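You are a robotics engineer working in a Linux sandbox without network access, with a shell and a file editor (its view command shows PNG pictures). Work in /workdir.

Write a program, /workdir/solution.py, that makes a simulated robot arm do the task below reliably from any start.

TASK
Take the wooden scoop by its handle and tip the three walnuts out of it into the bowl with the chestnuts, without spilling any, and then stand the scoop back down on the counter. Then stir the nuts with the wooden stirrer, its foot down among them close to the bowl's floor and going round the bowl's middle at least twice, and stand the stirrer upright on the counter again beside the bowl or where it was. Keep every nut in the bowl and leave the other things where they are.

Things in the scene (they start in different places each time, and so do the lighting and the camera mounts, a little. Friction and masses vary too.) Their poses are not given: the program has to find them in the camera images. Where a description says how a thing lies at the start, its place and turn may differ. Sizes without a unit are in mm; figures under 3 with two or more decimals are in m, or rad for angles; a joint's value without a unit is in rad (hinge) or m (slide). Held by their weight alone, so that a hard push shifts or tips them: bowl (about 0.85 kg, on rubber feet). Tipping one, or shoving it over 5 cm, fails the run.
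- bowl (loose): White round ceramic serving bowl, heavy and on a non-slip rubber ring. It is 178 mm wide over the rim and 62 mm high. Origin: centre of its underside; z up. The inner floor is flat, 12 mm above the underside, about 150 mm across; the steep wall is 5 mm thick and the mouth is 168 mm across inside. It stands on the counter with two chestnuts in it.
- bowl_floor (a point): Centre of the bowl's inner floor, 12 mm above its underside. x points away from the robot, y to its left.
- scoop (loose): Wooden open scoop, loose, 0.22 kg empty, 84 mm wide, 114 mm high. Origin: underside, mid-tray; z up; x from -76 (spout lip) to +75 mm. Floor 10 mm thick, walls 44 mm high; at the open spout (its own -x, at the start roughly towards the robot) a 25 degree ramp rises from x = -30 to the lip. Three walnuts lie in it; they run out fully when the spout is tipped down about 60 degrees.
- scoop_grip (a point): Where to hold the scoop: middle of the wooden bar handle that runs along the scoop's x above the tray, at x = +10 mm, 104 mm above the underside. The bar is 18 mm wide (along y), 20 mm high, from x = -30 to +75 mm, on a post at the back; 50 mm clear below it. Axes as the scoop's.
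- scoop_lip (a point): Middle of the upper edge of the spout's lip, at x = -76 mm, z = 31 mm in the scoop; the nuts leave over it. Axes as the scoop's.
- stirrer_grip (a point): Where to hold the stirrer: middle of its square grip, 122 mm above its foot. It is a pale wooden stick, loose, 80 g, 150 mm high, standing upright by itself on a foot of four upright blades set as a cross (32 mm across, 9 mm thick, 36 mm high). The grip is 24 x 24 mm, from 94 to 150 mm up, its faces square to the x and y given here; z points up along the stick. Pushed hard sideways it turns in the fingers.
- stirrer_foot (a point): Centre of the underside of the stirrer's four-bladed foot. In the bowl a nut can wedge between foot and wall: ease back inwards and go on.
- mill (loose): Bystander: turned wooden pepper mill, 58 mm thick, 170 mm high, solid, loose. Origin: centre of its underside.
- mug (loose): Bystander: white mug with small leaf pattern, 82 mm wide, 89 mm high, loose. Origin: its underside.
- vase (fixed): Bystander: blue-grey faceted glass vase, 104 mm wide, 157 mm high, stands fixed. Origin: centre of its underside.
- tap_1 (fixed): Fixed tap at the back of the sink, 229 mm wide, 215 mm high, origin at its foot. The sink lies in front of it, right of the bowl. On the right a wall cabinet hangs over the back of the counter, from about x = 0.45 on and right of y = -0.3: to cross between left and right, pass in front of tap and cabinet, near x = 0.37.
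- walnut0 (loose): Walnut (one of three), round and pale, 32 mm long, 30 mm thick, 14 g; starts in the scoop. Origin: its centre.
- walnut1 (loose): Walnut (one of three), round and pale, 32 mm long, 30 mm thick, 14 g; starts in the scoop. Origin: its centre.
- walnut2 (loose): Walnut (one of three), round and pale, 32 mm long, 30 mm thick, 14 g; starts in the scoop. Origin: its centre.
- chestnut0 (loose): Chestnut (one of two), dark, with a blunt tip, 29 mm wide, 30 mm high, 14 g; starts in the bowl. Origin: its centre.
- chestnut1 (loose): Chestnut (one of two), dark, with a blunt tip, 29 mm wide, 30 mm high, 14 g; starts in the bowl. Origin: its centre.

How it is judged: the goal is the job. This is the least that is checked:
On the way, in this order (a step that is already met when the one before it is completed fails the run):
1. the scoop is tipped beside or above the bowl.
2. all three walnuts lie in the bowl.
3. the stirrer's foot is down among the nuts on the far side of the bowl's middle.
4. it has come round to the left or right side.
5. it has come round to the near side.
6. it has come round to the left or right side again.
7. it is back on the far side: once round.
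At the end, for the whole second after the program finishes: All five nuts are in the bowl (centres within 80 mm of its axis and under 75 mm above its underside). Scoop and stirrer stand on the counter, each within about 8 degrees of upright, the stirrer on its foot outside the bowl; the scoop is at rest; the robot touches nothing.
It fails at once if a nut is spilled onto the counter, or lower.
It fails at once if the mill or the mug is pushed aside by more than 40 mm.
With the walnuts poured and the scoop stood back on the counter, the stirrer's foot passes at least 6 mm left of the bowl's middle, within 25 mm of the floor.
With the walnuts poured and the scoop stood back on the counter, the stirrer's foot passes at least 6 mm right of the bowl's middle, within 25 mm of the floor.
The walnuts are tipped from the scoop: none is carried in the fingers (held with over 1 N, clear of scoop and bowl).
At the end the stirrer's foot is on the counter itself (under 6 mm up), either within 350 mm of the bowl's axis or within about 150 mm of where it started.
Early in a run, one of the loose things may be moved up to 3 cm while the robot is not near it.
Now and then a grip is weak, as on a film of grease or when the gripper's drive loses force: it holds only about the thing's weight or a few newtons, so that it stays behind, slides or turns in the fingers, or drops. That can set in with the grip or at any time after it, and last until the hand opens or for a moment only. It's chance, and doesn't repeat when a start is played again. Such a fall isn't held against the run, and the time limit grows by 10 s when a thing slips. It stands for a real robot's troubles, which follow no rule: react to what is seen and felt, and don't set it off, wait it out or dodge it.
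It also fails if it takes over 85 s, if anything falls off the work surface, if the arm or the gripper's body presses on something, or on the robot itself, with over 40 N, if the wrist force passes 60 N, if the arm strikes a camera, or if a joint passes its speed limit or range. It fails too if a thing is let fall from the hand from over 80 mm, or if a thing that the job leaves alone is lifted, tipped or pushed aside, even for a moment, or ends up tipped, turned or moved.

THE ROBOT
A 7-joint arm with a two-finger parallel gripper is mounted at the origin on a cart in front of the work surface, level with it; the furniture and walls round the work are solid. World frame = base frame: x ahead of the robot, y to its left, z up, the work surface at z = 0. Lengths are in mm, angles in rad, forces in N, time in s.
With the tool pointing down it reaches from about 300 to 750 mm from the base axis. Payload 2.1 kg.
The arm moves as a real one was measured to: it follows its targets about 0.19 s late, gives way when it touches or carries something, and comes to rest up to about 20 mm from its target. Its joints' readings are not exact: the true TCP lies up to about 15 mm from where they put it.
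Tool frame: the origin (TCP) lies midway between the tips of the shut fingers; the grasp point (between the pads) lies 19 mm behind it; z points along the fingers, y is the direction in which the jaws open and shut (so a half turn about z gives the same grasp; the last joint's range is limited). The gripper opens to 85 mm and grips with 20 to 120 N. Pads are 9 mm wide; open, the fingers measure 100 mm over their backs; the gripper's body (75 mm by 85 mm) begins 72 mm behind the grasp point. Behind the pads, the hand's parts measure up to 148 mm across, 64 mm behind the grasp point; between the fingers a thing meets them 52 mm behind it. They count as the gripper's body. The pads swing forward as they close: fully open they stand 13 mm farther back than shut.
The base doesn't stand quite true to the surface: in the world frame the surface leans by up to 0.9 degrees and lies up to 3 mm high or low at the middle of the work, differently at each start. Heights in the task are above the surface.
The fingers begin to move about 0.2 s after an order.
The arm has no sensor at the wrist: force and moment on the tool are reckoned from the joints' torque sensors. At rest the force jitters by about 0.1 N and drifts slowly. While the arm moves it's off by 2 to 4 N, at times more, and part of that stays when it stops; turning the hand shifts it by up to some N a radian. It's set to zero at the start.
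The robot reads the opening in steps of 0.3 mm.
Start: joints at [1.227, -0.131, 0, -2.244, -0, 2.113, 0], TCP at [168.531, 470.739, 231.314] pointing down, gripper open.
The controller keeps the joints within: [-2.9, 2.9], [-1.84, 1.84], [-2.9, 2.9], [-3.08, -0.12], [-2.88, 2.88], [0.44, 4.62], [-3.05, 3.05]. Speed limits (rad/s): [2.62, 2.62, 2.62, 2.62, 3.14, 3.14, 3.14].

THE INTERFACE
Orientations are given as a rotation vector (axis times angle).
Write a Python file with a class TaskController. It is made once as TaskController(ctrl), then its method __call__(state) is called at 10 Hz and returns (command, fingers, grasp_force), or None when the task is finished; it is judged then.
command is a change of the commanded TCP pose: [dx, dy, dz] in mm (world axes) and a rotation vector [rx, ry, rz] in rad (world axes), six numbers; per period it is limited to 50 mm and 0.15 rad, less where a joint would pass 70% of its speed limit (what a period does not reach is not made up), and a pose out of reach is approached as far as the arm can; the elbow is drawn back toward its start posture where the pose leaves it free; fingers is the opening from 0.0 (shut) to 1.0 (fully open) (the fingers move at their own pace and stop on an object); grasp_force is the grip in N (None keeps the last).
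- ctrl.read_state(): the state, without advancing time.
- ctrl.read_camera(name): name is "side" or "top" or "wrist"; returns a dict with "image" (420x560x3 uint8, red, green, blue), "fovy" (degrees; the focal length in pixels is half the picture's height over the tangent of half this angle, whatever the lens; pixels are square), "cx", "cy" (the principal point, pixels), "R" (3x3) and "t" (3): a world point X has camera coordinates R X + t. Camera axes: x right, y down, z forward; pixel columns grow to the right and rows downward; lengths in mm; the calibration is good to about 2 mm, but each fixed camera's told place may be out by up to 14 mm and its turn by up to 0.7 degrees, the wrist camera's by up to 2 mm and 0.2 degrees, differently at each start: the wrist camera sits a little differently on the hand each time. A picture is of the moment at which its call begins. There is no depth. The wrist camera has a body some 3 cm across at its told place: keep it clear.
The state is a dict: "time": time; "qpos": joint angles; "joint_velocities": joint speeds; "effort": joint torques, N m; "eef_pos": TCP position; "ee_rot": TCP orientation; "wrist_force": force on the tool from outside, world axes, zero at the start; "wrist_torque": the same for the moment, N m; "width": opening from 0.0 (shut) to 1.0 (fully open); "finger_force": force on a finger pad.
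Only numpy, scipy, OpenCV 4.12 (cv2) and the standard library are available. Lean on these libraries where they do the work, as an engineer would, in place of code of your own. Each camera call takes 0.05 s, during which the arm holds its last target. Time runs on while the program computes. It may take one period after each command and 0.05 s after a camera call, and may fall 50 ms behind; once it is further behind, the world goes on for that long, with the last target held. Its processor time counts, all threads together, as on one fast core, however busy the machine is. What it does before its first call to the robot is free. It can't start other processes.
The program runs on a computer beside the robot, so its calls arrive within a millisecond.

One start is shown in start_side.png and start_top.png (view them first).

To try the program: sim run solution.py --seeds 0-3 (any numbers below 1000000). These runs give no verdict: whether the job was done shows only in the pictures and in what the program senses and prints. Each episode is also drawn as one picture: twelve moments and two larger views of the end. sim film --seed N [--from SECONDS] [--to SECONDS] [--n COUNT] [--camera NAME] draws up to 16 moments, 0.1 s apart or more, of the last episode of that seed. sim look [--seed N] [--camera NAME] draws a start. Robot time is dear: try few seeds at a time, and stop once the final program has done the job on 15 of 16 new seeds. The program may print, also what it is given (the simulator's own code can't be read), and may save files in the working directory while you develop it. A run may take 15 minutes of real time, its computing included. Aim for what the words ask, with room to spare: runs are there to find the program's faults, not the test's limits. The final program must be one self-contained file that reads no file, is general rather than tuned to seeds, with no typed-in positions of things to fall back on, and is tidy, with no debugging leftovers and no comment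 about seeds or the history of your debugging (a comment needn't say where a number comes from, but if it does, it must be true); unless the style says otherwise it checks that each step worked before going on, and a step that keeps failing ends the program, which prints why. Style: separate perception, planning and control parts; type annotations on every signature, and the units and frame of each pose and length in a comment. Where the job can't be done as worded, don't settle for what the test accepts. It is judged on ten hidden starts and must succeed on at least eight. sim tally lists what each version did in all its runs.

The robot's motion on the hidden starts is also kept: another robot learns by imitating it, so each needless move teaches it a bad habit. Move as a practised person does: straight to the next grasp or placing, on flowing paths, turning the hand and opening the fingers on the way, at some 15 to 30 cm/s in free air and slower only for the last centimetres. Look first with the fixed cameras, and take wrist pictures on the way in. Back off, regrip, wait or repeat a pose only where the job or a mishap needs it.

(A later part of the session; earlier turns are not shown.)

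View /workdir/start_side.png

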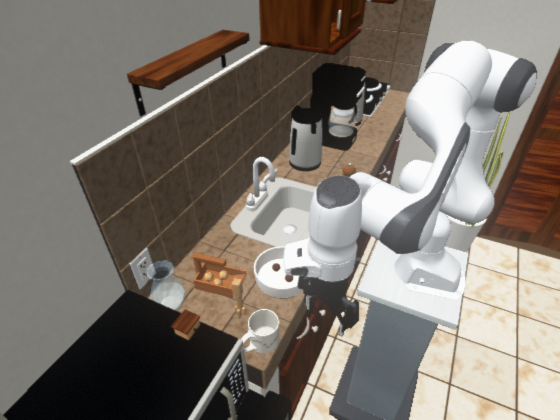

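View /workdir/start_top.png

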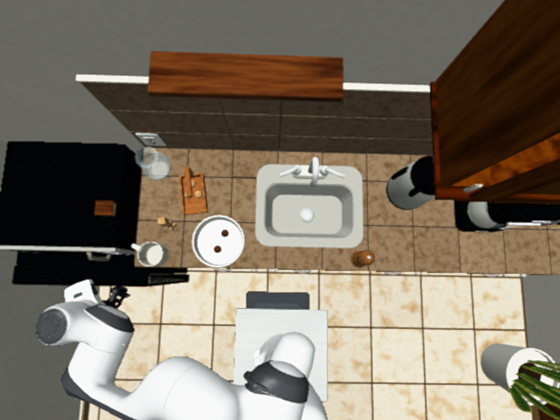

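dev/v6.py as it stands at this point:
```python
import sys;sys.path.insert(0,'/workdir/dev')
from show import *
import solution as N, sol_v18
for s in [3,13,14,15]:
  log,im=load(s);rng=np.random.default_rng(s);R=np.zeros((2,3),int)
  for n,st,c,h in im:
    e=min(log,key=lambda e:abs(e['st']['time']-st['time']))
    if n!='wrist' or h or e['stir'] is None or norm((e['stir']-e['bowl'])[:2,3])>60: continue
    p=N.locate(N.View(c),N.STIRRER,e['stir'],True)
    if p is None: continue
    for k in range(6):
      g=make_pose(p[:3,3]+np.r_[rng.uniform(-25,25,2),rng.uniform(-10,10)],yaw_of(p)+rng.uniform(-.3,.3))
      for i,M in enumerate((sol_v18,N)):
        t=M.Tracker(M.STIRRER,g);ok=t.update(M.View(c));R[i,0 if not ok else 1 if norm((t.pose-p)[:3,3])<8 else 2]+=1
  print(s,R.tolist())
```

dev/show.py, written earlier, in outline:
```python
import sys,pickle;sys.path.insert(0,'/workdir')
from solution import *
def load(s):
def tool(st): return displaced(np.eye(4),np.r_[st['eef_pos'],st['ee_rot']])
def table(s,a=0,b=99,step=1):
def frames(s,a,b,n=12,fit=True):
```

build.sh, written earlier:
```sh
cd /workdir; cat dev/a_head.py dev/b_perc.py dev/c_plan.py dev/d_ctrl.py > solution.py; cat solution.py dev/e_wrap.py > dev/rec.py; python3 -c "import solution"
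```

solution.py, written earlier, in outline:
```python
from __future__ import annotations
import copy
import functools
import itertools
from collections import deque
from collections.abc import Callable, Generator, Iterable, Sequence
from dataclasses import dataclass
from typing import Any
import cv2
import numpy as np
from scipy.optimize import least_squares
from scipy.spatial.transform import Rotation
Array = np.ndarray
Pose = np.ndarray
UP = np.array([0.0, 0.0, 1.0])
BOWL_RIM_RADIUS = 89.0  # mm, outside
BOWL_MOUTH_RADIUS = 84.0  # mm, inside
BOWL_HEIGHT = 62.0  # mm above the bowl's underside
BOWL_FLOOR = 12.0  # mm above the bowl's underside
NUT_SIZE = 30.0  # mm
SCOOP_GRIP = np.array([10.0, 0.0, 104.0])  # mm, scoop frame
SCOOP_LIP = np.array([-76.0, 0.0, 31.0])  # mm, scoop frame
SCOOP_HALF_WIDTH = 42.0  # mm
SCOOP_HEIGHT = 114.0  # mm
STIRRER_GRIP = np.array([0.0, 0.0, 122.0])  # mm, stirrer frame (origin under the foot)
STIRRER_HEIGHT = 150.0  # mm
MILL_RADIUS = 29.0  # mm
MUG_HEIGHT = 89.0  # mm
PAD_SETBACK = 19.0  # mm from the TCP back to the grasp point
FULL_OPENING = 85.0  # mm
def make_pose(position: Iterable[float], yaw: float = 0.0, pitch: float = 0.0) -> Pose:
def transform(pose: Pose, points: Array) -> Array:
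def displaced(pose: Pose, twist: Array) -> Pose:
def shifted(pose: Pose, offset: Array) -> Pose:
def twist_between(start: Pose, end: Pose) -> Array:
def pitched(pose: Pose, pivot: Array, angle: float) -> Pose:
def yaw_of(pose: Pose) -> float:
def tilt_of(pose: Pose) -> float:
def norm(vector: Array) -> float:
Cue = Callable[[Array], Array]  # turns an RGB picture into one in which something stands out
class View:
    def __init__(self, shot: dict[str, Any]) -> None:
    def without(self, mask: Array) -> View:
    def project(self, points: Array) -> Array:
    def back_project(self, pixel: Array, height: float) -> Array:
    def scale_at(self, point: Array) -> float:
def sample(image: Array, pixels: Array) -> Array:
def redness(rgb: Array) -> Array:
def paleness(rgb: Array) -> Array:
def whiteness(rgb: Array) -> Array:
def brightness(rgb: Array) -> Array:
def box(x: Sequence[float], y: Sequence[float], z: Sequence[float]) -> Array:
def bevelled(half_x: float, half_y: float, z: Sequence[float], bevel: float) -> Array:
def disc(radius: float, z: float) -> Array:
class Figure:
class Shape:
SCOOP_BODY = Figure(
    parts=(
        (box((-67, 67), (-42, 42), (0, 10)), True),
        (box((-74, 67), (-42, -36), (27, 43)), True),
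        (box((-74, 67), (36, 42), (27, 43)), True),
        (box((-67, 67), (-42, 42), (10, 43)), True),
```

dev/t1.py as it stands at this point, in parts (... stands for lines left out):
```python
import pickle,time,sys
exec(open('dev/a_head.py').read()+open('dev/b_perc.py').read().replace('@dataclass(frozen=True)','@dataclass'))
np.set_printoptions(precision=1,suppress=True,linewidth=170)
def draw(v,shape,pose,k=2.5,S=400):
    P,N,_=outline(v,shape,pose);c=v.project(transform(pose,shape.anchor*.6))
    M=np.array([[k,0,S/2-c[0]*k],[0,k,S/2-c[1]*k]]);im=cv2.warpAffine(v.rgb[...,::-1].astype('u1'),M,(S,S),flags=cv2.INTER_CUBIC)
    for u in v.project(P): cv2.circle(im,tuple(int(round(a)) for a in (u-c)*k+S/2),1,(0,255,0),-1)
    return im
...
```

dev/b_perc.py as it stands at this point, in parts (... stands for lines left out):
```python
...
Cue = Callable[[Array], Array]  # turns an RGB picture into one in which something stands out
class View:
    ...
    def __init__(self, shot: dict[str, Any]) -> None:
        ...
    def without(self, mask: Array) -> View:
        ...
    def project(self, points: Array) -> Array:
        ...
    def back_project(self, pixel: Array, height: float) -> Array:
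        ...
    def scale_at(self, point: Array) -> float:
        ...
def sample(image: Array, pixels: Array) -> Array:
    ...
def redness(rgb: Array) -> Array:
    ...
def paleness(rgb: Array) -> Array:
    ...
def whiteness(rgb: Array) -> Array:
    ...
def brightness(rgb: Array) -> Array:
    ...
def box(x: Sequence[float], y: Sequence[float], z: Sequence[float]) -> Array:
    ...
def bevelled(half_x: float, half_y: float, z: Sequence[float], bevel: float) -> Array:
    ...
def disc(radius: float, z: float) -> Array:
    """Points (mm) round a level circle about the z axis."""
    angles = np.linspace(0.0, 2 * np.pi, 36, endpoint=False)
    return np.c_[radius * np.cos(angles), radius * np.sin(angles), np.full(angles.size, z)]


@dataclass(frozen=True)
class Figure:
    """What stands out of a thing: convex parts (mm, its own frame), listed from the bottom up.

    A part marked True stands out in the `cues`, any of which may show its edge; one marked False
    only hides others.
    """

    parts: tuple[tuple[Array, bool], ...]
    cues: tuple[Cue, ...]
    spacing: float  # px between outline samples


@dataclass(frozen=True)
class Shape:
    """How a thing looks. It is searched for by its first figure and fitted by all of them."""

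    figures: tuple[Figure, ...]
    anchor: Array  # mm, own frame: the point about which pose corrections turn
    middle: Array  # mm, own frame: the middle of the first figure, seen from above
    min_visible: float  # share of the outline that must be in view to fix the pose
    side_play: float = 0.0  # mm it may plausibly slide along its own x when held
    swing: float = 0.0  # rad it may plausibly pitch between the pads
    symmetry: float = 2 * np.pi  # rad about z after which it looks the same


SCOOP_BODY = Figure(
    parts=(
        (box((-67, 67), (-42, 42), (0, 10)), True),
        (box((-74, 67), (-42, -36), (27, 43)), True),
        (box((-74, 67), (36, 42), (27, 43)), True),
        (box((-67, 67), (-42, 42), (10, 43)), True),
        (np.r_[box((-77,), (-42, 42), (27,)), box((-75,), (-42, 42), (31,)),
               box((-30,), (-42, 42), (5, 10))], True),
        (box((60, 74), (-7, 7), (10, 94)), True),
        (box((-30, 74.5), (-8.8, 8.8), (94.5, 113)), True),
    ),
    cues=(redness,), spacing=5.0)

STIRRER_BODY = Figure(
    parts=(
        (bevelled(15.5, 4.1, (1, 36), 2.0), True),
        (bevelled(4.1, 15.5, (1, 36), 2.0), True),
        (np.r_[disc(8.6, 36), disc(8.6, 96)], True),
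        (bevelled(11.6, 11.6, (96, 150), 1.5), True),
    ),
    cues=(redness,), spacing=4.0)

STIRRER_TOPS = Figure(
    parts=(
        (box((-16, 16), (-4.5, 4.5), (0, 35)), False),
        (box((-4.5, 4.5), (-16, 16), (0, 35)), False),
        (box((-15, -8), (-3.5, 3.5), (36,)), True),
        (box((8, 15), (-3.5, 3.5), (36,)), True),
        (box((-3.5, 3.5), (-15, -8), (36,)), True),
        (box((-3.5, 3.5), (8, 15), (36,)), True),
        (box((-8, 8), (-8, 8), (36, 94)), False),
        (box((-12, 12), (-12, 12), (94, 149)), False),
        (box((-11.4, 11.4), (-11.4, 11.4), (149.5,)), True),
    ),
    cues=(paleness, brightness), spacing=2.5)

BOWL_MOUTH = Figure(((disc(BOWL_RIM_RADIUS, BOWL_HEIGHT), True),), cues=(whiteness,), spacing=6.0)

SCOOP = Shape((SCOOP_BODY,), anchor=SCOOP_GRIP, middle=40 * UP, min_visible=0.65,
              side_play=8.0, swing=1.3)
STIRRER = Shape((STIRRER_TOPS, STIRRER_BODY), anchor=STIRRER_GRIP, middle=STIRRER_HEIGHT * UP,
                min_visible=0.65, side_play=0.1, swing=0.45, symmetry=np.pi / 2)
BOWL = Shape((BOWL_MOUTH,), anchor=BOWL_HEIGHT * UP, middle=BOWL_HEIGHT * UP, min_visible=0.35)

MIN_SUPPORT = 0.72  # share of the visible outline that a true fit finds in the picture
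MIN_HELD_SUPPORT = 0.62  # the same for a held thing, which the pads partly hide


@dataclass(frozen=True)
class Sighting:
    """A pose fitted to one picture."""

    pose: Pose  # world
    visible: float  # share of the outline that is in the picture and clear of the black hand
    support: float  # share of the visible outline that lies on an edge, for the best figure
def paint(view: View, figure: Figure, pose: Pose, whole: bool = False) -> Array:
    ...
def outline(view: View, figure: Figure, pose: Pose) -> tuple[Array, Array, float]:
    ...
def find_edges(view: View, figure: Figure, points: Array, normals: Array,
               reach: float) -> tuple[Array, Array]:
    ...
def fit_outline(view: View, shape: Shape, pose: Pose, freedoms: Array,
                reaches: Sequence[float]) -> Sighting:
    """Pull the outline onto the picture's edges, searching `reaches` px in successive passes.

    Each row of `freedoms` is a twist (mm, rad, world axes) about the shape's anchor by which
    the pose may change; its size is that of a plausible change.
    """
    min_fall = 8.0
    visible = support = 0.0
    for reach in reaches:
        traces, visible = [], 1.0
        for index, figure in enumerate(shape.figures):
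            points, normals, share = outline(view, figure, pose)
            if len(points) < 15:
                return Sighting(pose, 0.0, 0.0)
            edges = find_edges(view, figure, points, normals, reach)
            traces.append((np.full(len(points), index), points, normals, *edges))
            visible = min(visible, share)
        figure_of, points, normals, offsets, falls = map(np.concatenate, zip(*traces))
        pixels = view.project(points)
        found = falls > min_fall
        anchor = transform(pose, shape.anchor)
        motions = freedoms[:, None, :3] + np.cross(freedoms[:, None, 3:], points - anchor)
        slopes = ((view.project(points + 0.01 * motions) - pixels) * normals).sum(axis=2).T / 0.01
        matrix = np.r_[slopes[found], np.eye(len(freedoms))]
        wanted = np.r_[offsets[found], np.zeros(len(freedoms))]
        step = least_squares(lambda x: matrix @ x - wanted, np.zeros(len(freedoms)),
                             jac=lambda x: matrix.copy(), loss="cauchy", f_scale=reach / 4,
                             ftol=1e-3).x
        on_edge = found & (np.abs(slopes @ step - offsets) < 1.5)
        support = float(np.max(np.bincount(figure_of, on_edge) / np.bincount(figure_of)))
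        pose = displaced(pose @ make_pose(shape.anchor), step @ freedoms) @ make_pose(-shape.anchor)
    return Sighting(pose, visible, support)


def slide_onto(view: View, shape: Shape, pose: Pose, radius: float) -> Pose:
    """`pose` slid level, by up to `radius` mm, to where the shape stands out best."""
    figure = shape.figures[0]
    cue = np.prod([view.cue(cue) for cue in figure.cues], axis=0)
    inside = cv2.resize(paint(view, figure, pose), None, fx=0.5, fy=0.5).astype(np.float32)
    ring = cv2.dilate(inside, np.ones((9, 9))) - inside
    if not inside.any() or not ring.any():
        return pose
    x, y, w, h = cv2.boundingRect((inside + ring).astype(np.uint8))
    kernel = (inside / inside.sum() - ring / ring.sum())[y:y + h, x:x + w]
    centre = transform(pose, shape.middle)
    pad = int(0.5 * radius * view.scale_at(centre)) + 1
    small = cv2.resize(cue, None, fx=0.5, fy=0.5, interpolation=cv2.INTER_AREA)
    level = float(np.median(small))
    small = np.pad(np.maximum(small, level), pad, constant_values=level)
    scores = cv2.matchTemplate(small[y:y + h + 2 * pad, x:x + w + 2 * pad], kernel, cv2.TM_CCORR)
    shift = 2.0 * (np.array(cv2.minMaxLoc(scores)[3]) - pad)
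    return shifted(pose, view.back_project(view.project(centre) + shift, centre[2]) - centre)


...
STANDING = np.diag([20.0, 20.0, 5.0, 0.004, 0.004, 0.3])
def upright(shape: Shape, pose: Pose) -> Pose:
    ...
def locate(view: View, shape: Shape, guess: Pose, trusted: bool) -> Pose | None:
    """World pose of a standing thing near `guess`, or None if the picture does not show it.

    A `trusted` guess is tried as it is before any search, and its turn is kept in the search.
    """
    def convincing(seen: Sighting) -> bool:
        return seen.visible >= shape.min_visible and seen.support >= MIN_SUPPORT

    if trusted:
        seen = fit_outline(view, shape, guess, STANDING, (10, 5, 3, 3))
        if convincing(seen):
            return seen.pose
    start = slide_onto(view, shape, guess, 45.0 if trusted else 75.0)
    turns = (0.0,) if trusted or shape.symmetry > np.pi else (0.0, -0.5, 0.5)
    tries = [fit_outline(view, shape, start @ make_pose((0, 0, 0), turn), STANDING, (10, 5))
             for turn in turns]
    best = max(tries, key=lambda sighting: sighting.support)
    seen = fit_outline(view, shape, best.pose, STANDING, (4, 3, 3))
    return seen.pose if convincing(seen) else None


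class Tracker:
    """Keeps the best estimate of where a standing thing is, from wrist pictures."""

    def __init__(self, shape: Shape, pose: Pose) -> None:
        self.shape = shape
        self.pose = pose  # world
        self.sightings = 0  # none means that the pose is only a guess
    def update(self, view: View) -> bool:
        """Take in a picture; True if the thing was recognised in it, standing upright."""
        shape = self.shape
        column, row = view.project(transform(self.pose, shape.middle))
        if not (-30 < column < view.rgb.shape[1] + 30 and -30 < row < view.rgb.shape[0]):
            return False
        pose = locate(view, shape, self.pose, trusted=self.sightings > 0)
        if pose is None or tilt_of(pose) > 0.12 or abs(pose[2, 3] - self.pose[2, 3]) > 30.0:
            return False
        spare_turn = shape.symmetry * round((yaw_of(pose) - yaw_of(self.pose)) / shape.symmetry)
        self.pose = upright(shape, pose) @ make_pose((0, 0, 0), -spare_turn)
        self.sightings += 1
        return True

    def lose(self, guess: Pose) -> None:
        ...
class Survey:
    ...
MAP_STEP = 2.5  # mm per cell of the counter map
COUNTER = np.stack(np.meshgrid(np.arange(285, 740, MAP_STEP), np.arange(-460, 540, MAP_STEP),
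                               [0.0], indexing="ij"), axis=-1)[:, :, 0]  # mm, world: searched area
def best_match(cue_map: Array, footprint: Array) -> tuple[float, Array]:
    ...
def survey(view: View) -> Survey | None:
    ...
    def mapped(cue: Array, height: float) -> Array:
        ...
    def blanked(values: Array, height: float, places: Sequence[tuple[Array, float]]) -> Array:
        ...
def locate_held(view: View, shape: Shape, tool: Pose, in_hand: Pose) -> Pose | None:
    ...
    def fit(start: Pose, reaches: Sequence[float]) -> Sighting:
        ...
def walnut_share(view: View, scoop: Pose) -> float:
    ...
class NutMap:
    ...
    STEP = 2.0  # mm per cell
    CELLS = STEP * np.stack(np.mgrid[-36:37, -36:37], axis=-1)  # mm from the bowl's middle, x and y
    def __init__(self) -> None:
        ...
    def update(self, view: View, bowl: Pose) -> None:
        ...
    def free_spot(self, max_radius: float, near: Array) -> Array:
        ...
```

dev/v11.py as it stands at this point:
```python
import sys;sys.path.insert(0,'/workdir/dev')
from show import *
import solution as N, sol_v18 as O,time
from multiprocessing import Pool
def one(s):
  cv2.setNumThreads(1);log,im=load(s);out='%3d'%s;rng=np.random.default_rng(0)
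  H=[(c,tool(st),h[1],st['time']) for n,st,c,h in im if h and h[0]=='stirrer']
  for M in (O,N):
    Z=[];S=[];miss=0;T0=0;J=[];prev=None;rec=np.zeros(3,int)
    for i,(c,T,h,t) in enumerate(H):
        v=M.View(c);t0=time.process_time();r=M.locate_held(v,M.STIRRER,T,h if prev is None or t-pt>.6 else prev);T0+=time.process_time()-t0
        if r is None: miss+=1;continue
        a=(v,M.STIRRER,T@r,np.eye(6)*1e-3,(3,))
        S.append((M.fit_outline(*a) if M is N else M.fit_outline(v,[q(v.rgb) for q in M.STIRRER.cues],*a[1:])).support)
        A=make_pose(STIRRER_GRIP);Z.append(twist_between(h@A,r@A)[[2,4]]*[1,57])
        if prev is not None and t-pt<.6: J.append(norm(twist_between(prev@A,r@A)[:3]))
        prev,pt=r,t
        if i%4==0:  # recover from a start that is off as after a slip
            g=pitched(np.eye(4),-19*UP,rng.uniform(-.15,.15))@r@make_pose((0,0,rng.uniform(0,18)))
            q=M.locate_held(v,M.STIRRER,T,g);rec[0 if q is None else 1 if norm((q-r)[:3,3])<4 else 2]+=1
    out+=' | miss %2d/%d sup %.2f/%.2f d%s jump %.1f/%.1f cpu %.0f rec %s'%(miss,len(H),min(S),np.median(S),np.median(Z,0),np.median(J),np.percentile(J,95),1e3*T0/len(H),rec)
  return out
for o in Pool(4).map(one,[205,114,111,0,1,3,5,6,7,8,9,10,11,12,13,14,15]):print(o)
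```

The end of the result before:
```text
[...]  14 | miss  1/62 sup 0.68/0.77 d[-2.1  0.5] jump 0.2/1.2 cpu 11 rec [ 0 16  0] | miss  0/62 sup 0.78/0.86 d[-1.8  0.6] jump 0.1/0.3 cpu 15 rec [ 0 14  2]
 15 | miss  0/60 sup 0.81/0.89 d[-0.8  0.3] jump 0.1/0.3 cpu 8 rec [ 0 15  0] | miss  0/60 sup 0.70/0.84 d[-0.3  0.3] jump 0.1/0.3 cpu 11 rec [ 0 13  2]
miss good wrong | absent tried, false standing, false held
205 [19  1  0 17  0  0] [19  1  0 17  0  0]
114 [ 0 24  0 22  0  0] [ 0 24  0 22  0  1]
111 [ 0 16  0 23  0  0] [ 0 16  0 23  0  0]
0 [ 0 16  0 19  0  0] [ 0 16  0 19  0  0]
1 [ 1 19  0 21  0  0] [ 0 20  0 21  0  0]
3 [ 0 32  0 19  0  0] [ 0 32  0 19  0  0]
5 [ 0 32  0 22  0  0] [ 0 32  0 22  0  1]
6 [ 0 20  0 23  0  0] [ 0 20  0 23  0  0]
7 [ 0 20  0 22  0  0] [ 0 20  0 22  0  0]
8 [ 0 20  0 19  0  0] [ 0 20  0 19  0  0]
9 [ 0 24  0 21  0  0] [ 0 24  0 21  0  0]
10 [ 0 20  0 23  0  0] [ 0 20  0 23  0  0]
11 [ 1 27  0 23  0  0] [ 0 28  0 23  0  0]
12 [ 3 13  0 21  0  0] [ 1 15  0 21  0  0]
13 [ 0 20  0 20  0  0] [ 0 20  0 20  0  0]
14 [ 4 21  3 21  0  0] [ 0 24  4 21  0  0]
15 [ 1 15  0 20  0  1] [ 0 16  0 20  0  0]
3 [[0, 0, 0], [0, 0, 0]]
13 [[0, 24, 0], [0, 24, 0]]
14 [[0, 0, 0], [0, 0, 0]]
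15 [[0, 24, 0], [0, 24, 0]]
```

```bash
cd /workdir && python3 - <<'E'
p='dev/b_perc.py'; s=open(p).read()
def rep(a,b,n=1):
    global s
    assert s.count(a)==n,(a,s.count(a)); s=s.replace(a,b)
rep("for index, figure in enumerate(shape.figures):","for figure in shape.figures:")
rep('''            edges = find_edges(view, figure, points, normals, reach)
            traces.append((np.full(len(points), index), points, normals, *edges))
''','''            traces.append((points, normals, *find_edges(view, figure, points, normals, reach)))
''')
rep("figure_of, points, normals, offsets","points, normals, offsets")
rep('''        on_edge = found & (np.abs(slopes @ step - offsets) < 1.5)
        support = float(np.max(np.bincount(figure_of, on_edge) / np.bincount(figure_of)))
''','''        support = float(np.mean(found & (np.abs(slopes @ step - offsets) < 1.5)))
''')
rep("# share of the visible outline that lies on an edge, for the best figure","# share of the visible outline that lies on an edge in the picture")
rep('''def slide_onto(view: View, shape: Shape, pose: Pose, radius: float) -> Pose:
    """`pose` slid level, by up to `radius` mm, to where the shape stands out best."""
    figure = shape.figures[0]
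''','''def slide_onto(view: View, figure: Figure, pose: Pose, radius: float) -> Pose:
    """`pose` slid level, by up to `radius` mm, to where the figure stands out best."""
''')
rep("centre = transform(pose, shape.middle)\n    pad","centre = transform(pose, figure.middle)\n    pad")
a=s.index("    start = slide_onto(view, shape"); b=s.index("class Tracker")
s=s[:a]+'''    turns = (0.0,) if trusted or shape.symmetry > np.pi else (0.0, -0.5, 0.5)
    for figure in shape.figures:
        start = slide_onto(view, figure, guess, 45.0 if trusted else 75.0)
        tries = [fit_outline(view, shape, start @ make_pose((0, 0, 0), turn), STANDING, (10, 5))
                 for turn in turns]
        best = max(tries, key=lambda sighting: sighting.support)
        seen = fit_outline(view, shape, best.pose, STANDING, (4, 3, 3))
        if convincing(seen):
            return seen.pose
    return None


'''+s[b:]
rep("    middle: Array  # mm, own frame: the middle of the first figure, seen from above\n","")
rep("    spacing: float  # px between outline samples\n","    middle: Array  # mm, own frame: the middle of what stands out, seen from above\n    spacing: float  # px between outline samples\n")
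rep("cues=(redness,), spacing=5.0)","cues=(redness,), middle=40 * UP, spacing=5.0)")
rep("cues=(redness,), spacing=4.0)","cues=(redness,), middle=110 * UP, spacing=4.0)")
rep("cues=(paleness, brightness), spacing","cues=(paleness, brightness), middle=STIRRER_HEIGHT * UP, spacing")
a=s.index("BOWL_MOUTH = Figure"); b=s.index("MIN_SUPPORT =")
s=s[:a]+'''BOWL_MOUTH = Figure(
    parts=((disc(BOWL_RIM_RADIUS, BOWL_HEIGHT), True),),
    cues=(whiteness,), middle=BOWL_HEIGHT * UP, spacing=6.0)

SCOOP = Shape((SCOOP_BODY,), SCOOP_GRIP, min_visible=0.65, side_play=8.0, swing=1.3)
STIRRER = Shape((STIRRER_TOPS, STIRRER_BODY), STIRRER_GRIP, min_visible=0.65, side_play=0.1,
                swing=0.45, symmetry=np.pi / 2)
BOWL = Shape((BOWL_MOUTH,), BOWL_HEIGHT * UP, min_visible=0.35)

'''+s[b:]
rep("transform(self.pose, shape.middle)","transform(self.pose, shape.figures[0].middle)")
rep('''"""How a thing looks. It is searched for by its first figure and fitted by all of them."""''','''"""How a thing looks. It is searched for by its figures in turn and fitted by all at once."""''')
open(p,'w').write(s)
E
sh dev/build.sh; export OMP_NUM_THREADS=1; python3 dev/v11.py; python3 dev/v5.py; python3 dev/v6.py
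```

```text
205 | miss 12/67 sup 0.60/0.70 d[-1.2  0.3] jump 0.1/2.3 cpu 23 rec [7 6 0] | miss 15/67 sup 0.62/0.74 d[-0.8  0.5] jump 0.1/0.4 cpu 41 rec [ 1 11  1]
114 | miss  0/58 sup 0.88/0.95 d[-0.3 -0.1] jump 0.1/0.2 cpu 10 rec [ 0 14  1] | miss  0/58 sup 0.75/0.86 d[ 0.3 -0.0] jump 0.1/0.2 cpu 17 rec [ 0 14  1]
111 | miss  0/48 sup 0.71/0.77 d[ 0.4 -0.1] jump 0.1/0.3 cpu 11 rec [ 0 12  0] | miss  0/48 sup 0.70/0.77 d[ 1.1 -0.1] jump 0.1/0.4 cpu 18 rec [ 0 12  0]
  0 | miss  0/38 sup 0.77/0.87 d[-0.9  0.4] jump 0.1/0.4 cpu 10 rec [ 0 10  0] | miss  0/38 sup 0.72/0.80 d[-0.3  0.4] jump 0.1/0.3 cpu 16 rec [ 0 10  0]
  1 | miss  0/57 sup 0.80/0.87 d[-1.1  0.9] jump 0.1/0.3 cpu 11 rec [ 0 15  0] | miss  0/57 sup 0.80/0.86 d[-0.8  0.9] jump 0.1/0.2 cpu 19 rec [ 0 15  0]
  3 | miss  0/51 sup 0.80/0.86 d[ 0.8 -0.4] jump 0.1/0.4 cpu 9 rec [ 0 13  0] | miss  1/51 sup 0.59/0.76 d[ 1.2 -0.3] jump 0.1/0.2 cpu 16 rec [ 0 13  0]
  5 | miss  0/42 sup 0.82/0.94 d[ 2.3 -0.8] jump 0.1/0.3 cpu 9 rec [ 0 11  0] | miss  0/42 sup 0.75/0.81 d[ 3.0 -0.8] jump 0.1/0.4 cpu 15 rec [ 0 10  1]
  6 | miss  0/45 sup 0.86/0.93 d[-1.9  0.6] jump 0.1/0.3 cpu 8 rec [ 0 11  1] | miss  0/45 sup 0.67/0.76 d[0.9 0.2] jump 0.1/0.3 cpu 15 rec [ 0 12  0]
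  7 | miss  0/55 sup 0.79/0.90 d[-0.2  0.0] jump 0.1/0.2 cpu 7 rec [ 0 14  0] | miss  0/55 sup 0.77/0.84 d[0.7 0.1] jump 0.1/0.2 cpu 18 rec [ 0 14  0]
  8 | miss  0/41 sup 0.85/0.91 d[0.1 0.1] jump 0.1/0.2 cpu 7 rec [ 0 11  0] | miss  0/41 sup 0.75/0.80 d[1.3 0.1] jump 0.1/0.2 cpu 12 rec [ 0 10  1]
  9 | miss  0/43 sup 0.77/0.86 d[-0.3  0.2] jump 0.1/0.2 cpu 10 rec [ 0 11  0] | miss  0/43 sup 0.63/0.77 d[0.5 0.3] jump 0.1/0.2 cpu 19 rec [ 0 11  0]
 10 | miss  0/57 sup 0.72/0.78 d[-1.7  0.6] jump 0.1/0.4 cpu 8 rec [ 0 14  1] | miss  0/57 sup 0.72/0.84 d[0.5 0.2] jump 0.1/0.2 cpu 15 rec [ 0 14  1]
 11 | miss  0/54 sup 0.77/0.82 d[ 0.1 -0.0] jump 0.1/0.3 cpu 8 rec [ 0 14  0] | miss  0/54 sup 0.74/0.81 d[ 0.9 -0.1] jump 0.1/0.4 cpu 18 rec [ 0 12  2]
 12 | miss  0/55 sup 0.83/0.91 d[ 0.4 -0.1] jump 0.1/0.3 cpu 8 rec [ 0 14  0] | miss  0/55 sup 0.71/0.79 d[ 1.3 -0.1] jump 0.1/0.2 cpu 12 rec [ 0 14  0]
 13 | miss  0/61 sup 0.79/0.88 d[0.2 0.0] jump 0.1/0.3 cpu 7 rec [ 0 15  1] | miss  0/61 sup 0.70/0.78 d[0.5 0.1] jump 0.1/0.2 cpu 11 rec [ 0 16  0]
 14 | miss  1/62 sup 0.68/0.77 d[-2.1  0.5] jump 0.2/1.2 cpu 8 rec [ 0 16  0] | miss  0/62 sup 0.77/0.83 d[-1.8  0.6] jump 0.1/0.3 cpu 12 rec [ 0 15  1]
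 15 | miss  0/60 sup 0.81/0.89 d[-0.8  0.3] jump 0.1/0.3 cpu 9 rec [ 0 15  0] | miss  0/60 sup 0.74/0.82 d[-0.3  0.3] jump 0.1/0.3 cpu 11 rec [ 0 14  1]
miss good wrong | absent tried, false standing, false held
205 [19  1  0 17  0  0] [ 0 20  0 17  0  0]
114 [ 0 24  0 22  0  0] [ 0 24  0 22  0  0]
111 [ 0 16  0 23  0  0] [ 0 16  0 23  0  0]
0 [ 0 16  0 19  0  0] [ 0 16  0 19  0  0]
1 [ 1 19  0 21  0  0] [ 0 20  0 21  0  0]
3 [ 0 32  0 19  0  0] [ 0 32  0 19  0  0]
5 [ 0 32  0 22  0  0] [ 0 32  0 22  0  0]
6 [ 0 20  0 23  0  0] [ 0 20  0 23  0  0]
7 [ 0 20  0 22  0  0] [ 0 20  0 22  0  0]
8 [ 0 20  0 19  0  0] [ 0 20  0 19  0  0]
9 [ 0 24  0 21  0  0] [ 0 24  0 21  0  0]
10 [ 0 20  0 23  0  0] [ 0 20  0 23  0  0]
11 [ 1 27  0 23  0  0] [ 0 28  0 23  0  0]
12 [ 3 13  0 21  0  0] [ 1 15  0 21  0  0]
13 [ 0 20  0 20  0  0] [ 0 20  0 20  0  0]
14 [ 4 21  3 21  0  0] [ 0 24  4 21  0  0]
15 [ 1 15  0 20  0  1] [ 0 16  0 20  0  0]
3 [[0, 0, 0], [0, 0, 0]]
13 [[0, 24, 0], [0, 24, 0]]
14 [[0, 0, 0], [0, 0, 0]]
15 [[0, 24, 0], [0, 24, 0]]
```

```bash
cd /workdir && cat > dev/v12.py <<'E'
import sys;sys.path.insert(0,'/workdir/dev')
from show import *
import solution as N
N.MIN_HELD_SUPPORT=0.0
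L=[]
for s,k in ((205,0),(205,3),(205,8),(3,0),(6,0),(9,0)):
    log,im=load(s);R=[]
    for n,st,c,h in im:
        if h and h[0]=='stirrer':
            v=View(c);T=tool(st);r=locate_held(v,STIRRER,T,h[1]);R.append((fit_outline(v,STIRRER,T@r,np.eye(6)*1e-3,(3,)).support,st['time'],c,T@r))
    R.sort(key=lambda r:r[0]);sup,t,c,p=R[k];v=View(c);o=[]
    I=cv2.resize(c['image'][...,::-1],None,fx=3,fy=3);C=cv2.resize(cv2.cvtColor(np.clip(redness(v.rgb)*2,0,255).astype('u1'),cv2.COLOR_GRAY2BGR),None,fx=3,fy=3)
    for f,J in zip(STIRRER.figures,(I,C)):
        P,Nn,_=outline(v,f,p);of,fa=find_edges(v,f,P,Nn,3);g=(fa>8)&(abs(of)<1.5);o.append(g.mean())
        for u,a,b in zip(v.project(P),g,of): cv2.circle(J,(int(3*u[0]+1.5),int(3*u[1]+1.5)),2,(0,255,0) if a else (0,0,255) if b>0 else (255,0,0),-1)
    print(s,t,round(sup,2),o);sl=np.s_[3*125:3*365,3*250:3*360]
    L.append(np.vstack([I[sl],C[sl]]))
cv2.imwrite('dev/t.png',np.hstack(L))
E
OMP_NUM_THREADS=1 python3 dev/v12.py
```

View /workdir/dev/t.png

```text
205 25.15 0.45 [np.float64(0.38372093023255816), np.float64(0.4019607843137255)]
205 24.9 0.49 [np.float64(0.5365853658536586), np.float64(0.3465346534653465)]
205 23.4 0.51 [np.float64(0.5925925925925926), np.float64(0.39603960396039606)]
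3 18.15 0.39 [np.float64(0.26595744680851063), np.float64(0.4895833333333333)]
6 17.9667 0.66 [np.float64(0.8235294117647058), np.float64(0.4731182795698925)]
9 17.4583 0.65 [np.float64(0.8210526315789474), np.float64(0.42105263157894735)]
```

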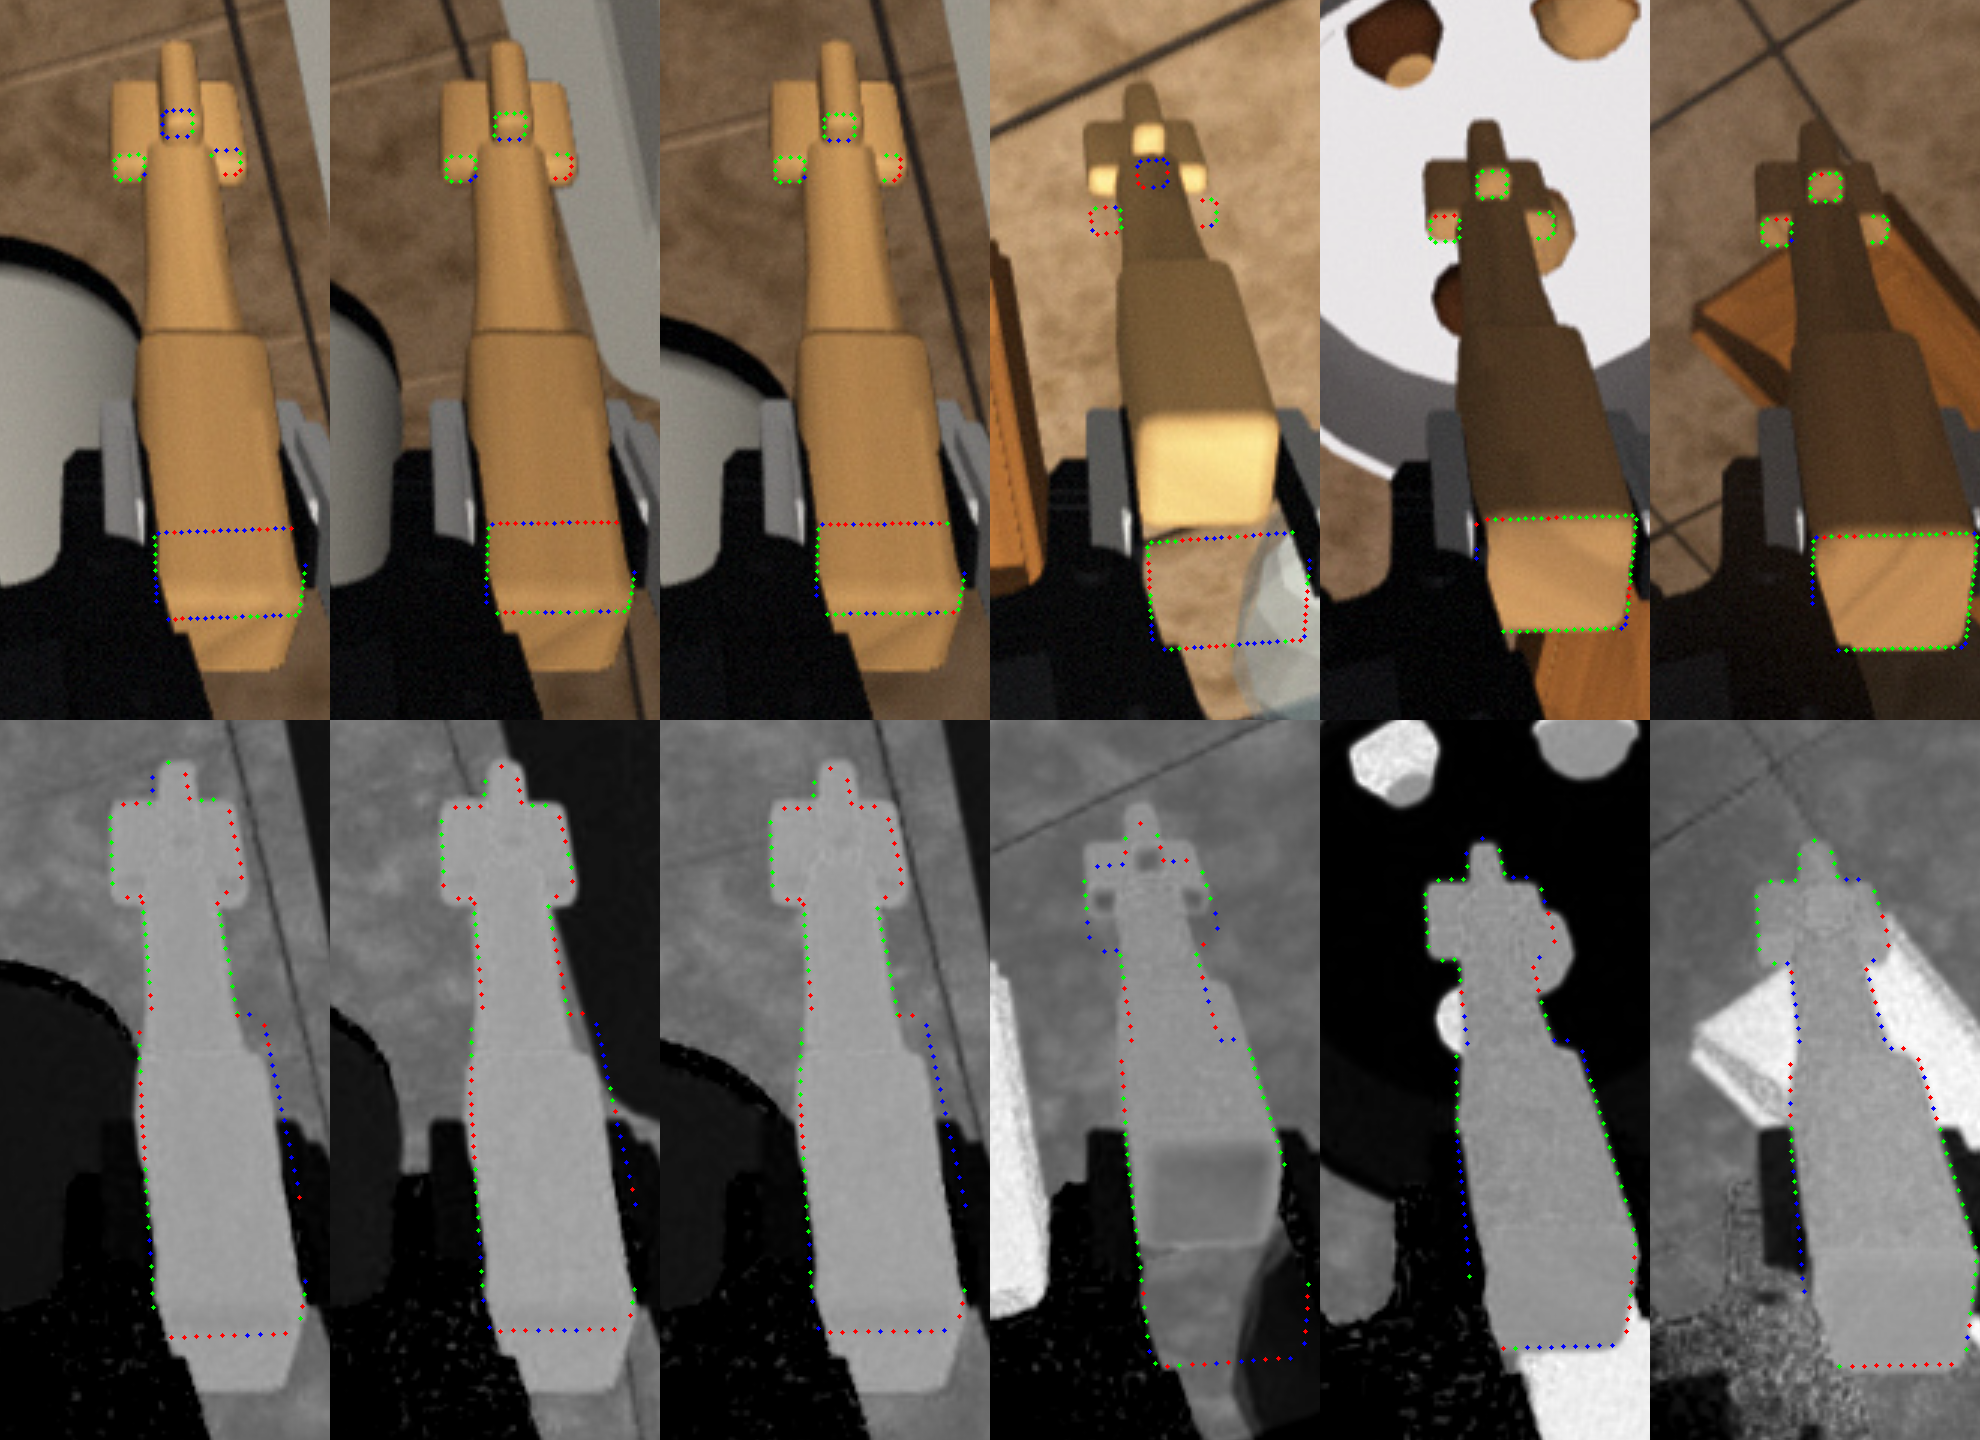

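```bash
cd /workdir && python3 - <<'E'
p='dev/b_perc.py'; s=open(p).read()
def rep(a,b,n=1):
    global s
    assert s.count(a)==n,(a,s.count(a)); s=s.replace(a,b)
rep('''        support = float(np.mean(found & (np.abs(slopes @ step - offsets) < 1.5)))
''','''        on_edge = found & (np.abs(slopes @ step - offsets) < 1.5)
        ends = np.cumsum([len(trace[0]) for trace in traces])
        shares = [part.mean() for part in np.split(on_edge, ends[:-1])]
        support = float(0.75 * max(shares) + 0.25 * min(shares))  # light may wash out one figure
''')
open(p,'w').write(s)
p='dev/v11.py'; s=open(p).read()
rep("        v=M.View(c);t0","        if prev is None or t-pt>.6: h0=np.linalg.inv(T)@[e for e in log if e['st']['time']<t-.3][-1]['stir'] if s==205 else h\n        v=M.View(c);t0")
rep("T,h if prev is None","T,h0 if prev is None")
open(p,'w').write(s)
E
sh dev/build.sh; awk 'length>100{print FNR}' solution.py; export OMP_NUM_THREADS=1; python3 dev/v11.py; python3 dev/v5.py; python3 dev/v6.py
```

```text
205 | miss 16/67 sup 0.63/0.70 d[-1.2  0.4] jump 0.1/0.3 cpu 28 rec [6 5 0] | miss  0/67 sup 0.62/0.77 d[-0.9  0.5] jump 0.1/0.4 cpu 19 rec [ 0 14  3]
114 | miss  0/58 sup 0.88/0.95 d[-0.3 -0.1] jump 0.1/0.2 cpu 10 rec [ 0 14  1] | miss  0/58 sup 0.79/0.87 d[ 0.3 -0.0] jump 0.1/0.2 cpu 17 rec [ 0 14  1]
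111 | miss  0/48 sup 0.71/0.77 d[ 0.4 -0.1] jump 0.1/0.3 cpu 13 rec [ 0 12  0] | miss  0/48 sup 0.71/0.78 d[ 1.1 -0.1] jump 0.1/0.4 cpu 20 rec [ 0 12  0]
  0 | miss  0/38 sup 0.77/0.87 d[-0.9  0.4] jump 0.1/0.4 cpu 11 rec [ 0 10  0] | miss  0/38 sup 0.74/0.82 d[-0.3  0.4] jump 0.1/0.3 cpu 13 rec [ 0 10  0]
  1 | miss  0/57 sup 0.80/0.87 d[-1.1  0.9] jump 0.1/0.3 cpu 11 rec [ 0 15  0] | miss  0/57 sup 0.81/0.88 d[-0.8  0.9] jump 0.1/0.2 cpu 19 rec [ 0 15  0]
  3 | miss  0/51 sup 0.80/0.86 d[ 0.8 -0.4] jump 0.1/0.4 cpu 9 rec [ 0 13  0] | miss  0/51 sup 0.67/0.78 d[ 1.3 -0.3] jump 0.1/0.3 cpu 15 rec [ 0 13  0]
  5 | miss  0/42 sup 0.82/0.94 d[ 2.3 -0.8] jump 0.1/0.3 cpu 13 rec [ 0 11  0] | miss  0/42 sup 0.81/0.87 d[ 3.0 -0.8] jump 0.1/0.4 cpu 16 rec [ 0 10  1]
  6 | miss  0/45 sup 0.86/0.93 d[-1.9  0.6] jump 0.1/0.3 cpu 7 rec [ 0 11  1] | miss  0/45 sup 0.72/0.80 d[0.9 0.2] jump 0.1/0.3 cpu 13 rec [ 0 12  0]
  7 | miss  0/55 sup 0.79/0.90 d[-0.2  0.0] jump 0.1/0.2 cpu 10 rec [ 0 14  0] | miss  0/55 sup 0.77/0.86 d[0.7 0.1] jump 0.1/0.2 cpu 20 rec [ 0 13  1]
  8 | miss  0/41 sup 0.85/0.91 d[0.1 0.1] jump 0.1/0.2 cpu 8 rec [ 0 11  0] | miss  0/41 sup 0.76/0.81 d[1.3 0.1] jump 0.1/0.2 cpu 13 rec [ 0 10  1]
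  9 | miss  0/43 sup 0.77/0.86 d[-0.3  0.2] jump 0.1/0.2 cpu 8 rec [ 0 11  0] | miss  0/43 sup 0.72/0.79 d[0.5 0.3] jump 0.1/0.2 cpu 18 rec [ 0 11  0]
 10 | miss  0/57 sup 0.72/0.78 d[-1.7  0.6] jump 0.1/0.4 cpu 10 rec [ 0 14  1] | miss  0/57 sup 0.78/0.86 d[0.5 0.2] jump 0.1/0.2 cpu 16 rec [ 0 12  3]
 11 | miss  0/54 sup 0.77/0.82 d[ 0.1 -0.0] jump 0.1/0.3 cpu 8 rec [ 0 14  0] | miss  0/54 sup 0.76/0.82 d[ 0.9 -0.1] jump 0.1/0.4 cpu 23 rec [ 0 12  2]
 12 | miss  0/55 sup 0.83/0.91 d[ 0.4 -0.1] jump 0.1/0.3 cpu 8 rec [ 0 14  0] | miss  0/55 sup 0.78/0.84 d[ 1.3 -0.1] jump 0.1/0.2 cpu 13 rec [ 0 14  0]
 13 | miss  0/61 sup 0.79/0.88 d[0.2 0.0] jump 0.1/0.3 cpu 10 rec [ 0 15  1] | miss  0/61 sup 0.75/0.81 d[0.5 0.1] jump 0.1/0.2 cpu 17 rec [ 0 15  1]
 14 | miss  1/62 sup 0.68/0.77 d[-2.1  0.5] jump 0.2/1.2 cpu 10 rec [ 0 16  0] | miss  0/62 sup 0.78/0.84 d[-1.8  0.6] jump 0.1/0.3 cpu 13 rec [ 0 15  1]
 15 | miss  0/60 sup 0.81/0.89 d[-0.8  0.3] jump 0.1/0.3 cpu 8 rec [ 0 15  0] | miss  0/60 sup 0.77/0.83 d[-0.3  0.3] jump 0.1/0.3 cpu 19 rec [ 0 14  1]
miss good wrong | absent tried, false standing, false held
205 [19  1  0 17  0  0] [ 0 20  0 17  0  0]
114 [ 0 24  0 22  0  0] [ 0 24  0 22  0  0]
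111 [ 0 16  0 23  0  0] [ 0 16  0 23  0  0]
0 [ 0 16  0 19  0  0] [ 0 16  0 19  0  0]
1 [ 1 19  0 21  0  0] [ 0 20  0 21  0  0]
3 [ 0 32  0 19  0  0] [ 0 32  0 19  0  0]
5 [ 0 32  0 22  0  0] [ 0 32  0 22  0  0]
6 [ 0 20  0 23  0  0] [ 0 20  0 23  0  0]
7 [ 0 20  0 22  0  0] [ 0 20  0 22  0  0]
8 [ 0 20  0 19  0  0] [ 0 20  0 19  0  0]
9 [ 0 24  0 21  0  0] [ 0 24  0 21  0  0]
10 [ 0 20  0 23  0  0] [ 0 20  0 23  0  0]
11 [ 1 27  0 23  0  0] [ 0 28  0 23  0  0]
12 [ 3 13  0 21  0  0] [ 1 15  0 21  0  0]
13 [ 0 20  0 20  0  0] [ 0 20  0 20  0  0]
14 [ 4 21  3 21  0  0] [ 0 24  4 21  0  0]
15 [ 1 15  0 20  0  1] [ 0 16  0 20  0  0]
3 [[0, 0, 0], [0, 0, 0]]
13 [[0, 24, 0], [0, 24, 0]]
14 [[0, 0, 0], [0, 0, 0]]
15 [[0, 24, 0], [0, 24, 0]]
```

```bash
cd /workdir && cat > dev/v13.py <<'E'
import sys;sys.path.insert(0,'/workdir/dev')
from show import *
log,im=load(205);prev=None;pt=0;L=[]
for n,st,c,h in im:
    t=st['time']
    if not(h and h[0]=='stirrer'):continue
    T=tool(st);v=View(c);new=t-pt>.6
    if new: prev=np.linalg.inv(T)@[e for e in log if e['st']['time']<t-.3][-1]['stir'];print('planned',transform(prev,STIRRER_GRIP),np.degrees(Rotation.from_matrix(prev[:3,:3]).as_euler('xyz')))
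    r=locate_held(v,STIRRER,T,prev);prev,pt=r,t
    sup=fit_outline(v,STIRRER,T@r,np.eye(6)*1e-3,(3,)).support
    if new or sup<.72 or int(t*4)%8==0:
      print('%.2f'%t,transform(r,STIRRER_GRIP),np.degrees(Rotation.from_matrix(r[:3,:3]).as_euler('xyz')),'%.2f'%sup)
      I=cv2.resize(c['image'][...,::-1],None,fx=2,fy=2)
      for f in STIRRER.figures:
        P,Nn,_=outline(v,f,T@r);of,fa=find_edges(v,f,P,Nn,3);g=(fa>8)&(abs(of)<1.5)
        for u,a in zip(v.project(P),g): cv2.circle(I,(int(2*u[0]+1),int(2*u[1]+1)),1,(0,255,0) if a else (0,0,255),-1)
      I=I[250:730,500:720].copy();cv2.putText(I,'%.2f'%t,(5,20),0,.6,(0,255,255),2);L.append(I)
L=L[::max(1,len(L)//8)][:9];cv2.imwrite('dev/t.png',np.hstack(L))
E
python3 dev/v13.py;python3 dev/show.py "table(205,21,24,2)"
```

View /workdir/dev/t.png

```text
planned [  0.0  -1.4 -16.1] [-179.3  -25.2    1.0]
22.65 [  0.9   1.7 -18.0] [-178.1  -24.6   -1.4] 0.78
24.15 [  0.9   1.7 -18.1] [-178.1  -24.3   -1.5] 0.81
planned [ -1.6   0.6 -18.9] [179.8 -25.8   0.0]
31.00 [ -0.6   1.5 -21.0] [-179.4  -25.2   -1.8] 0.80
32.00 [ -0.7   1.5 -21.2] [-179.0  -24.8   -2.5] 0.80
33.75 [ -0.7   1.6 -21.3] [-179.3  -24.9   -2.1] 0.67
34.00 [ -0.8   1.5 -21.2] [-179.0  -24.9   -2.7] 0.62
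34.25 [ -0.8   1.5 -21.3] [-179.0  -24.5   -2.6] 0.71
34.75 [ -0.9   1.6 -21.2] [-179.1  -24.5   -2.4] 0.72
36.00 [ -0.8   1.6 -21.5] [-178.7  -24.3   -3.2] 0.65
36.25 [ -0.8   1.3 -21.7] [-178.3  -24.6   -4.8] 0.67
36.50 [ -0.8   1.5 -21.7] [-178.5  -24.7   -3.9] 0.68
36.75 [ -0.8   1.5 -21.6] [-178.5  -24.7   -4.0] 0.68
37.25 [ -1.0   1.6 -21.4] [-179.1  -24.7   -2.4] 0.69
38.00 [ -0.8   1.7 -21.7] [-178.9  -24.5   -2.8] 0.81
38.50 [ -0.9   1.5 -21.5] [-178.9  -24.3   -2.9] 0.71
39.75 [ -0.9   1.7 -21.5] [-179.1  -24.7   -2.4] 0.69
40.00 [ -1.0   1.7 -21.5] [-179.0  -24.3   -2.6] 0.76
40.25 [ -0.1   1.6 -23.4] [-178.8  -25.2   -3.4] 0.67
40.75 [ -0.9   1.6 -21.7] [-178.9  -24.4   -2.8] 0.71
41.00 [ -0.9   1.5 -21.7] [-178.8  -24.3   -3.2] 0.68
41.25 [ -1.0   1.6 -21.7] [-178.8  -24.3   -2.9] 0.72
42.00 [ -1.0   1.6 -21.8] [-178.9  -24.5   -2.9] 0.80
44.00 [ -1.2   1.6 -21.5] [-179.0  -24.7   -2.7] 0.77
21.20 take/travel              [ 418.5 -329.8  178.2] off [-0.6 -0.8  3.1] F [-1.1 -0.7  1.3] w56.0 f0 qd0.6 c16 
21.45 take/travel              [ 425.1 -329.1  153.9] off [-0.1 -1.8  1.8] F [-1.1 -0.8  0.5] w56.0 f0 qd1.0 c17 
21.70 take/settle/wait_until   [ 424.9 -329.1  125.7] off [ 0.3 -3.2  0.9] F [-0.3 -0.6  1.2] w56.0 f0 qd1.4 c0 
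21.90 take                     [ 423.7 -330.9  111.5] off [ 0.7 -4.0  1.0] F [-0.9 -1.1  0.2] w56.0 f0 qd1.0 c0 
22.10 take                     [ 423.8 -332.8  108.2] off [ 0.7 -4.0  1.0] F [ 0.1 -1.6  0.5] w56.0 f0 qd0.1 c0 
22.30 take                     [ 422.8 -334.9  108.3] off [ 0.7 -4.0  1.0] F [ 0.2 -1.1  0.6] w27.9 f0 qd0.2 c1 
22.55 take/carry/travel        [ 424.4 -334.6  109.0] off [ 1.5 -3.6  0.1] F [ 0.0 -0.8 -0.7] w20.9 f98 qd0.1 c0 obj [ 428.1 -336.4   -5.8] tilt 5
22.80 /enter_bowl/carry/travel [ 425.2 -337.1  114.5] off [ 1.8 -2.8 -0.5] F [-0.4 -1.1 -1.2] w20.9 f98 qd0.6 c0 obj [ 429.9 -339.5   -0.2] tilt 5
23.05 /enter_bowl/carry/travel [ 426.8 -337.7  129.8] off [ 1.3 -2.2 -0.8] F [0.5 0.3 0.4] w20.9 f98 qd1.2 c0 obj [ 432.2 -341.1   15.1] tilt 6
23.30 /enter_bowl/carry/travel [ 425.4 -331.9  147.4] off [ 1.1 -1.7  1.3] F [ 0.3 -1.7  0.2] w20.9 f98 qd1.1 c2 obj [ 427.2 -335.7   32.6] tilt 5
23.55 /enter_bowl/carry/travel [ 428.7 -305.1  167.4] off [ 0.1 -0.2  4.2] F [-1.2 -1.0  0.1] w20.9 f98 qd0.7 c0 obj [ 431.6 -308.7   52.7] tilt 5
23.80 /enter_bowl/carry/travel [ 428.0 -265.3  175.7] off [-1.4  0.8  6.5] F [-1.4 -1.2 -0.6] w20.9 f98 qd0.6 c1 obj [ 432.2 -267.5   60.9] tilt 5
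```

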